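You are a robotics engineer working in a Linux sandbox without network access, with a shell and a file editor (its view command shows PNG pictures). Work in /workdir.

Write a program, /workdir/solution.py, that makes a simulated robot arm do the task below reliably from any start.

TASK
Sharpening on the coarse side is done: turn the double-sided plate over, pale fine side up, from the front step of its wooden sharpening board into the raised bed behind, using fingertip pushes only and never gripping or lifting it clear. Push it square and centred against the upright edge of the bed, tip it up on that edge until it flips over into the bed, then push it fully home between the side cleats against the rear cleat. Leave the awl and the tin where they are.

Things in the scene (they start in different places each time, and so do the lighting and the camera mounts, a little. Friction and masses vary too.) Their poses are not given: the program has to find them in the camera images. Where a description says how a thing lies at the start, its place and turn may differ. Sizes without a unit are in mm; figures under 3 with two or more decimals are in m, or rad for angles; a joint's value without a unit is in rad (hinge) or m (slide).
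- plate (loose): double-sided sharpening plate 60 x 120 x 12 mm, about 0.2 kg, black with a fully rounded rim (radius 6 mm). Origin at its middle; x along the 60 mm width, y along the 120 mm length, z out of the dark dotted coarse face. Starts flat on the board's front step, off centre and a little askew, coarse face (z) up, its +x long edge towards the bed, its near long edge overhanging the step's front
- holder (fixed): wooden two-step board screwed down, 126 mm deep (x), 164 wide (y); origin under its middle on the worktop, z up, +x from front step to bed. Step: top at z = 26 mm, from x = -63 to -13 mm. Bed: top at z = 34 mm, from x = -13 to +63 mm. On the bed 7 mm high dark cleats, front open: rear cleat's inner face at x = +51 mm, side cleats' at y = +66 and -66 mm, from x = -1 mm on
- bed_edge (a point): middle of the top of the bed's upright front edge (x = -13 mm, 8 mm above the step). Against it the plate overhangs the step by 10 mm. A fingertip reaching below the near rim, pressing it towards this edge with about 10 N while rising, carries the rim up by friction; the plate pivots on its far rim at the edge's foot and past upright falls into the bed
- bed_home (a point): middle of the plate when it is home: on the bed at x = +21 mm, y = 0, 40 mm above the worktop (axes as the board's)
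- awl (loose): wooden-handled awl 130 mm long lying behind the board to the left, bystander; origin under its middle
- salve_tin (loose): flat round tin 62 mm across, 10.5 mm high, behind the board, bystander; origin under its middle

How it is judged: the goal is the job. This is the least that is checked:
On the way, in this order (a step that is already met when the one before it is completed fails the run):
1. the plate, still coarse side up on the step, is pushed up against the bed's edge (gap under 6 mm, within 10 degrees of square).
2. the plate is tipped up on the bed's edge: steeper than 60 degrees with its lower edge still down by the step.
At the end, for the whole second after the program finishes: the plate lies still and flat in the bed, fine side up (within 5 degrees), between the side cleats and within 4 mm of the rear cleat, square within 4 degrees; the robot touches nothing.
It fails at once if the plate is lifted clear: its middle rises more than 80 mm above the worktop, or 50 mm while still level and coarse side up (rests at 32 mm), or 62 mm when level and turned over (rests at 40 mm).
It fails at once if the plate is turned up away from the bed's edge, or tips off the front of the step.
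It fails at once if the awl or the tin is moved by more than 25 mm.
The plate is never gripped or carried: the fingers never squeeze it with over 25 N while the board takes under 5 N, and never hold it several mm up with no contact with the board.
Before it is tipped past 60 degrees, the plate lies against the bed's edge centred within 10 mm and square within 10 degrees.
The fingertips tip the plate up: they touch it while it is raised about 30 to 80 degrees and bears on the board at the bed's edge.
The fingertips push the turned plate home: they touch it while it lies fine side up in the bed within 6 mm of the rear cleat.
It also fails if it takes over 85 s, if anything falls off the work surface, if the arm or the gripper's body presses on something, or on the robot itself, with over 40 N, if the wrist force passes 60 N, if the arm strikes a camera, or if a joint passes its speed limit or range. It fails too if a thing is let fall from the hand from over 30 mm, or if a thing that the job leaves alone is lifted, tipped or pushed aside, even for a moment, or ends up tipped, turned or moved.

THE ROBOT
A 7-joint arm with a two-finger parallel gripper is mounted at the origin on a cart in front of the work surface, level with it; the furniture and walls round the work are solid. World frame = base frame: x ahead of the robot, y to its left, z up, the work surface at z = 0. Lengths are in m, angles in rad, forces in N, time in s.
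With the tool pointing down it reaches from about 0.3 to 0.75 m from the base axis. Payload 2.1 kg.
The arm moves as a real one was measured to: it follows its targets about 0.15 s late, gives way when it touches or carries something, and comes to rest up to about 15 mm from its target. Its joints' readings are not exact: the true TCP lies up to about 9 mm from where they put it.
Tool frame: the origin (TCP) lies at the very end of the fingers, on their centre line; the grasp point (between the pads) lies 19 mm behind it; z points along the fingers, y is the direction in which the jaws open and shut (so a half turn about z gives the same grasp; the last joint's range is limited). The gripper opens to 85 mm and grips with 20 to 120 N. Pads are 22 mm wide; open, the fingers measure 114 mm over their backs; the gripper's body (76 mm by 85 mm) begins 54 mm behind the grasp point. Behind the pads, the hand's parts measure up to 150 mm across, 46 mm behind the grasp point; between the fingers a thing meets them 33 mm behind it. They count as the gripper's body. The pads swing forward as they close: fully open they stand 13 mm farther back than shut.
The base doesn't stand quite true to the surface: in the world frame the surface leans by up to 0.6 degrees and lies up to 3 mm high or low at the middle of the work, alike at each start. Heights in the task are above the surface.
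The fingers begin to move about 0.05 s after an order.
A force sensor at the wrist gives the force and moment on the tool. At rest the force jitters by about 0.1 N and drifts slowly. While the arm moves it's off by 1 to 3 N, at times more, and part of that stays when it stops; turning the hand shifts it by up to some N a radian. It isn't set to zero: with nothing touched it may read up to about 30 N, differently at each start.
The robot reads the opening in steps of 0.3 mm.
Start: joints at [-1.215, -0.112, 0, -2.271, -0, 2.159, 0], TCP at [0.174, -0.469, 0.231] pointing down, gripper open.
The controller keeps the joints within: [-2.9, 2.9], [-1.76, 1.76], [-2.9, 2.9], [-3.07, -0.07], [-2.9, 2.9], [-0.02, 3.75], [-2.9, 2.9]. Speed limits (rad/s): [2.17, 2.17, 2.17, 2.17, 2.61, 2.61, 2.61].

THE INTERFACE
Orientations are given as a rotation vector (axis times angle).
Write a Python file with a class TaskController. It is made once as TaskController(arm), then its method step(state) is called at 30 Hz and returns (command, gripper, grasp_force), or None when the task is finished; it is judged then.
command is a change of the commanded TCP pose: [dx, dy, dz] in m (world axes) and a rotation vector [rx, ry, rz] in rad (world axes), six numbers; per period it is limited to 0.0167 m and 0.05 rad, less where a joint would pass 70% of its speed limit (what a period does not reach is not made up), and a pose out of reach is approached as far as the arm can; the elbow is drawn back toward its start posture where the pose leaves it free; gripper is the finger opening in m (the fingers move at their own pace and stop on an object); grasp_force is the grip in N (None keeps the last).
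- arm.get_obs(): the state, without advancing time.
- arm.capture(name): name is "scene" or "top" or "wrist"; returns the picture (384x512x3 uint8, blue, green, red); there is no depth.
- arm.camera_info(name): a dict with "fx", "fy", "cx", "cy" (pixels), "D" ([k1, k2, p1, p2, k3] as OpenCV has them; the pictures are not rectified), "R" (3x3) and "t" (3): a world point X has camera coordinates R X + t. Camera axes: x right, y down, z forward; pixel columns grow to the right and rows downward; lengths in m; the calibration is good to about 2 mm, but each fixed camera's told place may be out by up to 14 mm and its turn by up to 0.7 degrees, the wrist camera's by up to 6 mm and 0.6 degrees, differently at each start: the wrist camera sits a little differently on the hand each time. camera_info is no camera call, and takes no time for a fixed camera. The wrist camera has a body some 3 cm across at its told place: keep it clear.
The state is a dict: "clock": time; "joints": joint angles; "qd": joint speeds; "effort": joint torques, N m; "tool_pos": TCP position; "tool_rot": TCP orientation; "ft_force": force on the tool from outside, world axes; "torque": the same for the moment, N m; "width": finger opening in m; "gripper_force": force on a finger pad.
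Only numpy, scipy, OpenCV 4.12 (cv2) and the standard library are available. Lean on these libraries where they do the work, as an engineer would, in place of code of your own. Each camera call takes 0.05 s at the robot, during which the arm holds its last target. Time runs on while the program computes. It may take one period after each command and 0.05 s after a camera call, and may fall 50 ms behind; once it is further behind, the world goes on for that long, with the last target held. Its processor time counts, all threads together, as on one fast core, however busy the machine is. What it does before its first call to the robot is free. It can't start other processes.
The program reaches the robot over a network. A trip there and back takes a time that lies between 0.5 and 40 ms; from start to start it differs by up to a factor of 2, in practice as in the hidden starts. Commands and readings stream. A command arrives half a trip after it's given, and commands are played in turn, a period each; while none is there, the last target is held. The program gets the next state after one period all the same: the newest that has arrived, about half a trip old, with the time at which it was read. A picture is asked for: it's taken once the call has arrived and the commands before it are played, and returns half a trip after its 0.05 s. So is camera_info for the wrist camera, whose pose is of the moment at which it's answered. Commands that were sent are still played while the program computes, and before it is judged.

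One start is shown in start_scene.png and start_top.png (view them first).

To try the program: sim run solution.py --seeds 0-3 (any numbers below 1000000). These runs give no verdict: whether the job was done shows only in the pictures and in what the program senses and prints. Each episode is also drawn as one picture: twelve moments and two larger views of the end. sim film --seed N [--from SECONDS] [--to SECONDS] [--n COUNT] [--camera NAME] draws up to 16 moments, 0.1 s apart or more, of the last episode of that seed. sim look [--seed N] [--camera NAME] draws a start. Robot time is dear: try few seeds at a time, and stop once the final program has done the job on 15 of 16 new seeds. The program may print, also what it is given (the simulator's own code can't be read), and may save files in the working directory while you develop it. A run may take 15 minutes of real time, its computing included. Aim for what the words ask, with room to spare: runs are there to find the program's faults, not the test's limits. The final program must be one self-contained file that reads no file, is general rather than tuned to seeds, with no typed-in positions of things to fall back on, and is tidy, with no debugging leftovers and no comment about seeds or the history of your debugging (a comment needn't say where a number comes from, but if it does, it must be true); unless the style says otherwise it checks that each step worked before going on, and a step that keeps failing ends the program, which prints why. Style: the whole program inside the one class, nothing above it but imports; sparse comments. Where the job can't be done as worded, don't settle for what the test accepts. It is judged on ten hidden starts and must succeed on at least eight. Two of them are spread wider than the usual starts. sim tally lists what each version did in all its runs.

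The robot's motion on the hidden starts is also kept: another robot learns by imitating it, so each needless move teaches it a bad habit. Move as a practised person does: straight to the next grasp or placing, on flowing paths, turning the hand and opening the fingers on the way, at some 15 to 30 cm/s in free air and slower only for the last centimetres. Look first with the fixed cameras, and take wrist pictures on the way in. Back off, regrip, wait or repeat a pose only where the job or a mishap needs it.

View /workdir/start_scene.png

View /workdir/start_top.png

```bash
cd /workdir; ls -la; sim --help; sim run --help; sim look --help; sim film --help; nproc; python3 -V
```

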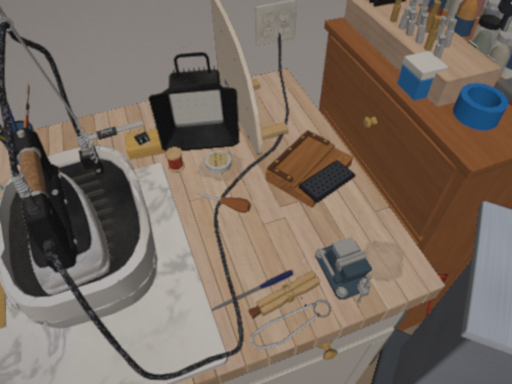

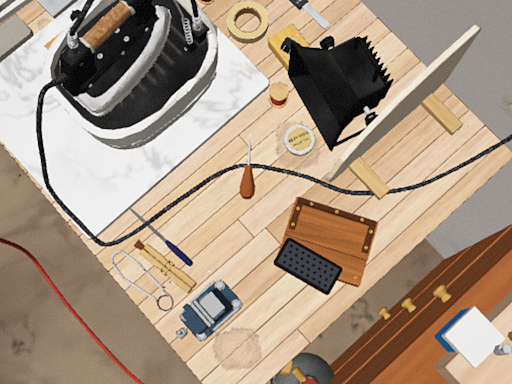

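```text
total 652
drwxr-xr-x  3 agent agent   4096 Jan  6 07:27 .
drwxr-xr-x 23 root  root    4096 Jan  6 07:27 ..
drwxr-xr-x  2 agent agent   4096 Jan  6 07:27 pics
-rw-r--r--  1 agent agent 264003 Jan  1  1970 start_scene.png
-rw-r--r--  1 agent agent 387635 Jan  1  1970 start_top.png
usage: sim [-h] {run,look,film,tally} ...

positional arguments:
  {run,look,film,tally}

options:
  -h, --help            show this help message and exit
usage: sim run [-h] [--seeds SEEDS] [--film] program

positional arguments:
  program

options:
  -h, --help     show this help message and exit
  --seeds SEEDS
  --film
usage: sim look [-h] [--seed SEED] [--camera CAMERA]

options:
  -h, --help       show this help message and exit
  --seed SEED
  --camera CAMERA
usage: sim film [-h] [--seed SEED] [--from START] [--to STOP] [--n N]
                [--camera CAMERA]

options:
  -h, --help       show this help message and exit
  --seed SEED
  --from START
  --to STOP
  --n N
  --camera CAMERA
4
Python 3.13.15
```

```bash
cd /workdir; ls pics; for s in 0 1 2 3; do sim look --seed $s; done; sim look --seed 0 --camera wrist; ls pics; sim tally
```

```text
picture: /workdir/pics/look_1.png
picture: /workdir/pics/look_2.png
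picture: /workdir/pics/look_3.png
picture: /workdir/pics/look_4.png
picture: /workdir/pics/look_5.png
look_1.png
look_2.png
look_3.png
look_4.png
look_5.png
no runs yet
```

View /workdir/pics/look_1.png

View /workdir/pics/look_2.png

View /workdir/pics/look_3.png

View /workdir/pics/look_5.png

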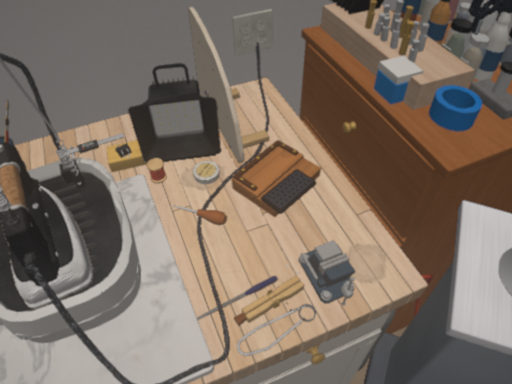

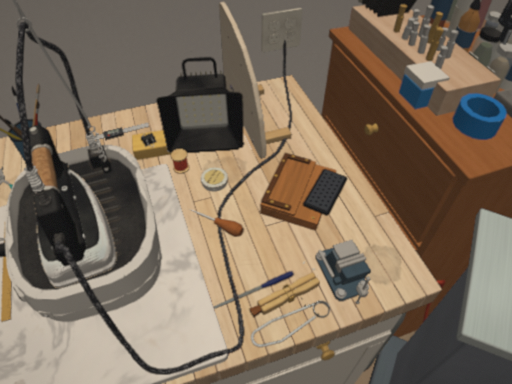

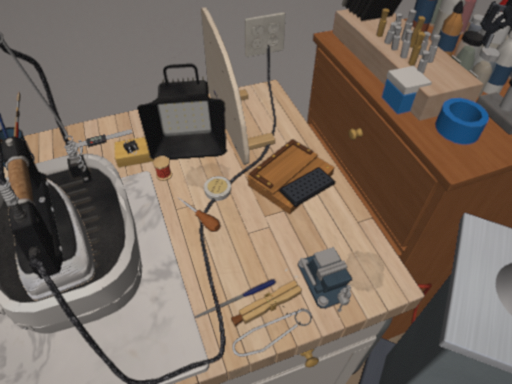

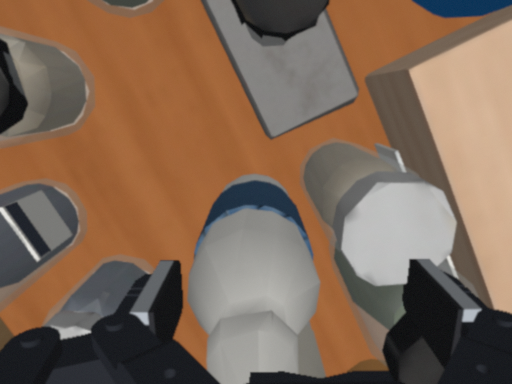

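```bash
cd /workdir; mkdir -p d; cat > probe.py <<'E'
import numpy as np, cv2, pickle, time, os
class TaskController:
    def __init__(s, arm):
        s.arm=arm
    def step(s, st):
        d={'st':st}
        for n in ('scene','top','wrist'):
            d[n]=(s.arm.capture(n), s.arm.camera_info(n))
        k=len([f for f in os.listdir('/workdir/d') if f.startswith('p')])
        pickle.dump(d,open('/workdir/d/p%d.pkl'%k,'wb'))
        np.set_printoptions(precision=4,suppress=True)
        print(k, st)
        for n in ('scene','top','wrist'):
            c=d[n][1]; print(n,c, -np.array(c['R']).T@np.array(c['t']))
        return None
E
sim run probe.py --seeds 0; ls d pics
```

```text
seed 0: ran (1.52 s)
  peaks (forces smoothed over 0.04 s; joint_speed as a share of its limit): {'wrist_N': 0.05, 'joint_speed': 0.0}
  printed:
    0 {'clock': 0.0, 'joints': array([-1.215 , -0.108 ,  0.    , -2.2703,  0.    ,  2.1592,  0.    ]), 'qd': array([-0.0039, -0.0015, -0.003 ,  0.0001,  0.0018,  0.0063,  0.0008]), 'effort': array([ -0.128 , -26.8058,  -0.2343,  22.8824,   0.5769,   2.5674,
            -0.0912]), 'tool_pos': array([ 0.1741, -0.4685,  0.2298]), 'tool_rot': array([-2.578 ,  1.7923,  0.004 ]), 'ft_force': array([  3.6913,   7.1665, -12.0085]), 'torque': array([ 0.2288, -0.0089,  0.0638]), 'gripper_force': 0.0, 'width': 0.08543999999999999}
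    scene {'fx': 402.64124073446254, 'fy': 402.64124073446254, 'cx': 254.04887344353344, 'cy': 189.5537666822418, 'D': array([-0.0977,  0.    ,  0.    ,  0.    ,  0.    ]), 'R': array([[-0.9286, -0.3705, -0.0191],
           [-0.2718,  0.7144, -0.6448],
           [ 0.2526, -0.5936, -0.7641]]), 't': array([0.5373, 0.1709, 0.7475])} [0.3566 0.5207 0.6916]
    top {'fx': 716.4526444929355, 'fy': 716.4526444929355, 'cx': 257.0534653507318, 'cy': 193.0303252783378, 'D': array([0.0002, 0.    , 0.    , 0.    , 0.    ]), 'R': array([[-0.0103, -0.9999, -0.0063],
           [-0.9793,  0.0113, -0.2021],
           [ 0.2022,  0.0041, -0.9793]]), 't': array([0.0622, 0.6062, 1.2464])} [0.3423 0.0502 1.3435]
    wrist {'fx': 369.09534747649747, 'fy': 369.09534747649747, 'cx': 260.478300755549, 'cy': 193.7157474464518, 'D': array([-0.0283,  0.    ,  0.    ,  0.    ,  0.    ]), 'R': array([[ 0.9374,  0.3484,  0.0002],
           [ 0.3365, -0.9056,  0.258 ],
           [ 0.0901, -0.2418, -0.9661]]), 't': array([ 0.0095, -0.5165,  0.2478])} [ 0.1426 -0.4112  0.3726]
1 run
d:
p0.pkl

pics:
look_1.png
look_2.png
look_3.png
look_4.png
look_5.png
```

```bash
cd /workdir; sim run probe.py --seeds 1-11 | grep -E "seed|\]\)\} \[" | sed -E 's/.*\} \[/[/' ; cat > v.py <<'E'
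import pickle,cv2,numpy as np
for n in ('top','scene'):
    ims=[pickle.load(open(f'd/p{k}.pkl','rb'))[n][0] for k in range(12)]
    cv2.imwrite(f'd/{n}.png',np.vstack([np.hstack(ims[i:i+4]) for i in (0,4,8)]))
E
python3 v.py
```

View /workdir/d/top.png

```text
seed 1: ran (1.53 s)
[0.3763 0.5415 0.6868]
[0.3322 0.0426 1.3326]
[ 0.1426 -0.4112  0.3726]
seed 2: ran (1.56 s)
[0.3494 0.5269 0.6922]
[0.3254 0.031  1.3703]
[ 0.1426 -0.4112  0.3726]
seed 3: ran (1.53 s)
[0.3615 0.5403 0.6972]
[0.3397 0.0312 1.3636]
[ 0.1426 -0.4112  0.3726]
seed 4: ran (1.56 s)
[0.3666 0.5493 0.7153]
[0.3357 0.0407 1.3256]
[ 0.1426 -0.4112  0.3726]
seed 5: ran (1.52 s)
[0.3655 0.5538 0.691 ]
[0.3116 0.0386 1.3593]
[ 0.1426 -0.4112  0.3726]
seed 6: ran (1.53 s)
[0.376  0.5558 0.7167]
[0.3159 0.0227 1.3622]
[ 0.1426 -0.4112  0.3726]
seed 7: ran (1.54 s)
[0.3413 0.534  0.6849]
[0.3309 0.0487 1.3303]
[ 0.1426 -0.4112  0.3726]
seed 8: ran (1.53 s)
[0.346  0.5425 0.7073]
[0.3116 0.0415 1.3583]
[ 0.1426 -0.4112  0.3726]
seed 9: ran (1.52 s)
[0.3489 0.557  0.688 ]
[0.3135 0.0381 1.3626]
[ 0.1426 -0.4112  0.3726]
seed 10: ran (1.53 s)
[0.3434 0.5492 0.6885]
[0.3261 0.0297 1.3645]
[ 0.1426 -0.4112  0.3726]
seed 11: ran (1.53 s)
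[0.3424 0.5465 0.7065]
[0.3095 0.0368 1.3337]
[ 0.1426 -0.4112  0.3726]
```

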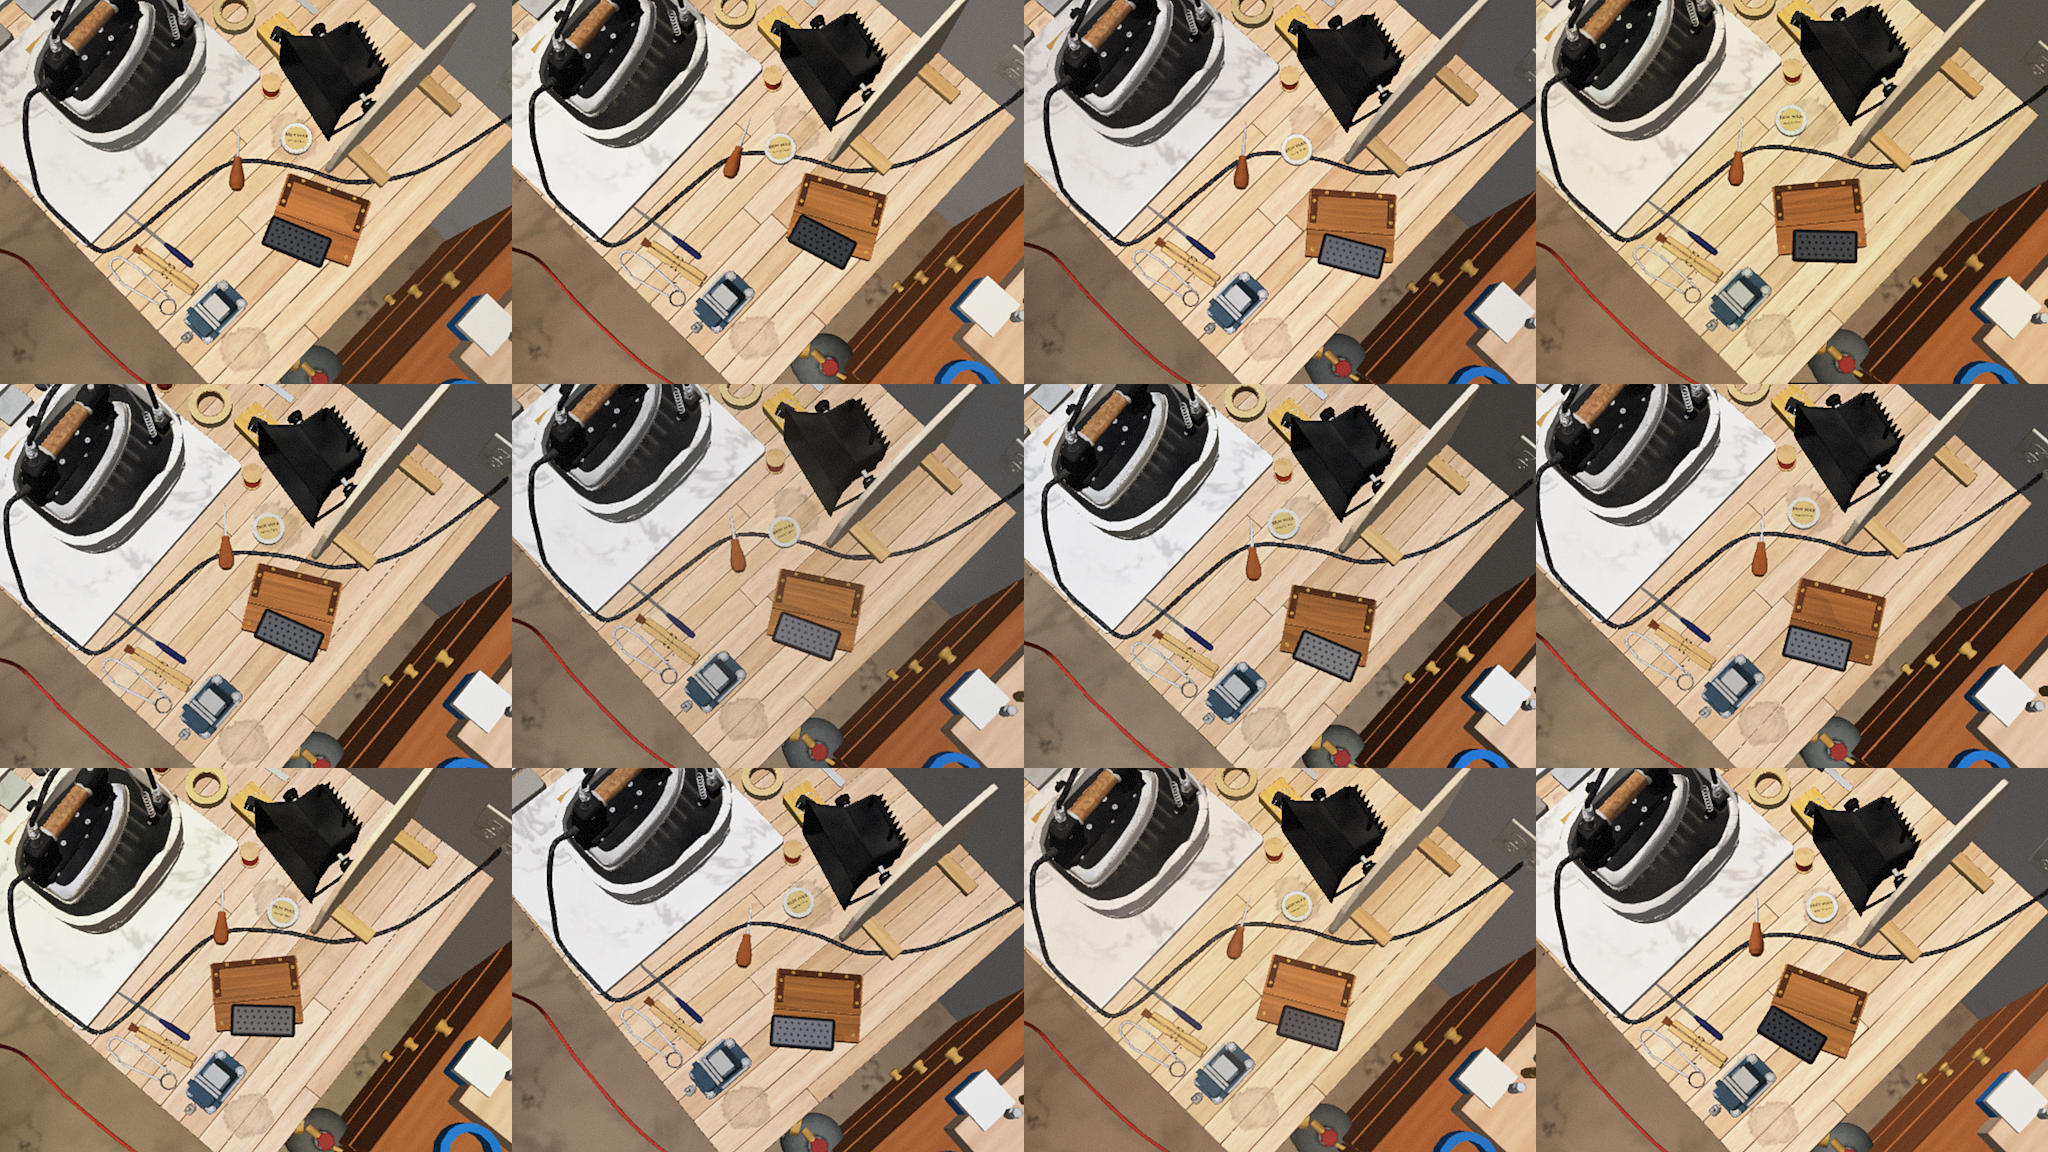

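```bash
cd /workdir; cat > v.py <<'E'
import pickle,cv2,numpy as np
def rect(im,c,z,x0=0.40,x1=0.66,y0=-0.2,y1=0.08,r=0.0005):
    xs=np.arange(x1,x0,-r); ys=np.arange(y1,y0,-r)
    X,Y=np.meshgrid(xs,ys,indexing='ij')
    P=np.stack([X,Y,X*0+z],-1).reshape(-1,3)
    K=np.array([[c['fx'],0,c['cx']],[0,c['fy'],c['cy']],[0,0,1]])
    uv=cv2.projectPoints(P,cv2.Rodrigues(c['R'])[0],c['t'],K,c['D'])[0].reshape(*X.shape,2).astype('f4')
    return cv2.remap(im,uv,None,cv2.INTER_CUBIC)
o=[]
for n in ('top','scene'):
    o.append(np.hstack([rect(*pickle.load(open(f'd/p{k}.pkl','rb'))[n],0.036,0.34,0.62) for k in (0,5,8)]))
cv2.imwrite('d/z.png',np.vstack(o))
E
python3 v.py
```

View /workdir/d/z.png

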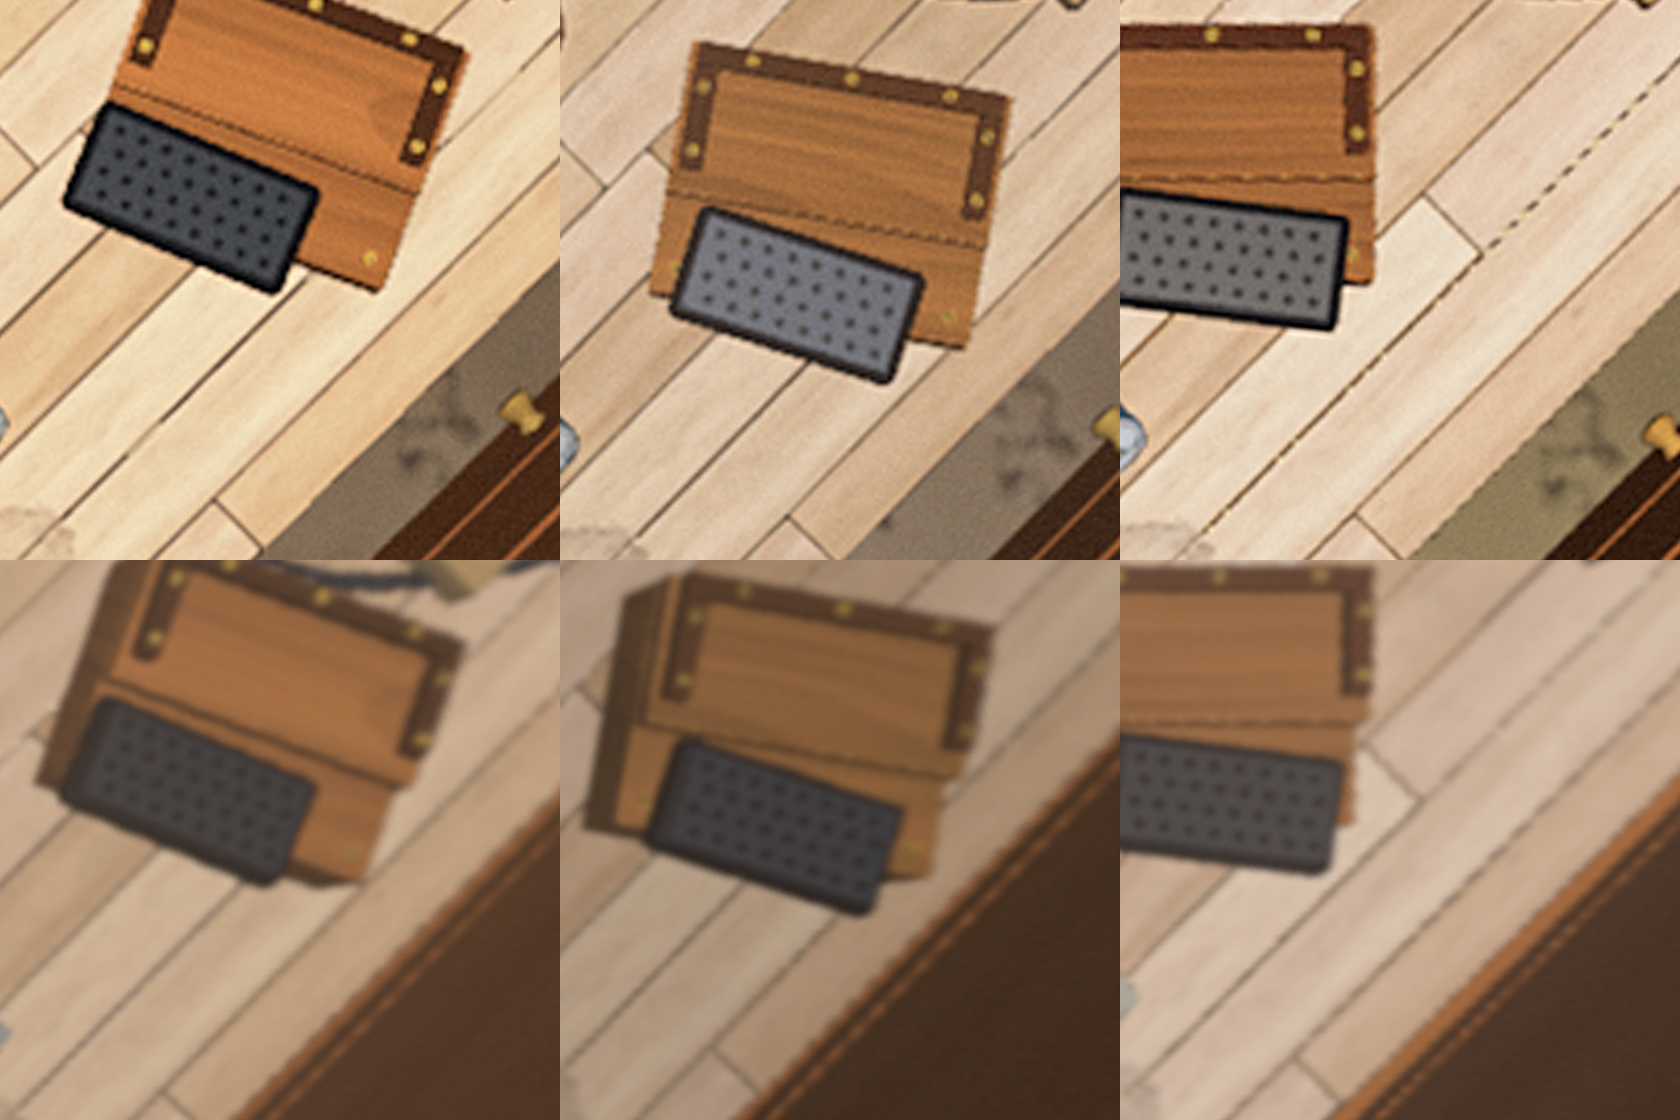

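```bash
cd /workdir; cat > top.py <<'E'
import pickle,cv2,numpy as np,time
def project(c,P):
    q=P@c['R'].T+c['t']; p=q[...,:2]/q[...,2:]
    p=p*(1+c['D'][0]*(p**2).sum(-1,keepdims=True))
    return p*[c['fx'],c['fy']]+[c['cx'],c['cy']]
o=[]
for k in range(12):
    im,c=pickle.load(open(f'd/p{k}.pkl','rb'))['top']
    r=.002
    X,Y=np.meshgrid(np.arange(.25,.8,r),np.arange(-.35,.35,r))
    v=cv2.remap(cv2.GaussianBlur(im,(3,3),0),project(c,np.dstack([X,Y,X*0+.034])).astype('f4'),None,cv2.INTER_LINEAR)
    h=cv2.cvtColor(v,cv2.COLOR_BGR2HSV)
    wood=cv2.inRange(h,(3,125,45),(19,255,255))
    pl=cv2.inRange(h,(0,0,0),(180,80,150))|cv2.inRange(h,(0,0,0),(180,255,45))
    o.append(np.dstack([pl,wood,v[...,1]//2]))
    w=cv2.morphologyEx(cv2.morphologyEx(wood,cv2.MORPH_CLOSE,np.ones((3,3))),cv2.MORPH_OPEN,np.ones((3,3)))
    for cn in cv2.findContours(w,0,1)[0]:
        if 1500<cv2.contourArea(cn)<7000:
            (a,b),(w_,h_),an=cv2.minAreaRect(cn); print(k,np.round([.25+a*r,-.35+b*r,w_*r,h_*r,an],3))
cv2.imwrite('d/z.png',np.vstack([np.hstack(o[:6]),np.hstack(o[6:])]))
E
python3 top.py
```

View /workdir/d/z.png

```text
0 [ 5.6300e-01 -5.7000e-02  1.6300e-01  1.3000e-01  6.9146e+01]
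1 [ 0.552 -0.079  0.164  0.13  71.565]
2 [ 0.528 -0.092  0.164  0.129 85.101]
3 [5.250e-01 3.000e-03 1.280e-01 1.620e-01 4.764e+00]
4 [ 5.4800e-01 -2.0000e-02  1.6100e-01  1.2700e-01  7.1313e+01]
5 [ 5.2300e-01 -5.5000e-02  1.6200e-01  1.2800e-01  7.9765e+01]
6 [ 5.0400e-01 -4.3000e-02  1.6200e-01  1.2800e-01  7.6293e+01]
6 [ 0.317 -0.28   0.11   0.297 43.727]
7 [ 5.0300e-01 -5.6000e-02  1.6300e-01  1.2800e-01  7.5964e+01]
8 [5.44e-01 3.40e-02 1.60e-01 1.28e-01 9.00e+01]
9 [ 5.30e-01 -3.40e-02  1.60e-01  1.28e-01  9.00e+01]
10 [ 5.2300e-01 -1.9000e-02  1.6200e-01  1.2800e-01  7.4291e+01]
11 [5.0700e-01 5.0000e-03 1.6200e-01 1.2800e-01 7.0974e+01]
```

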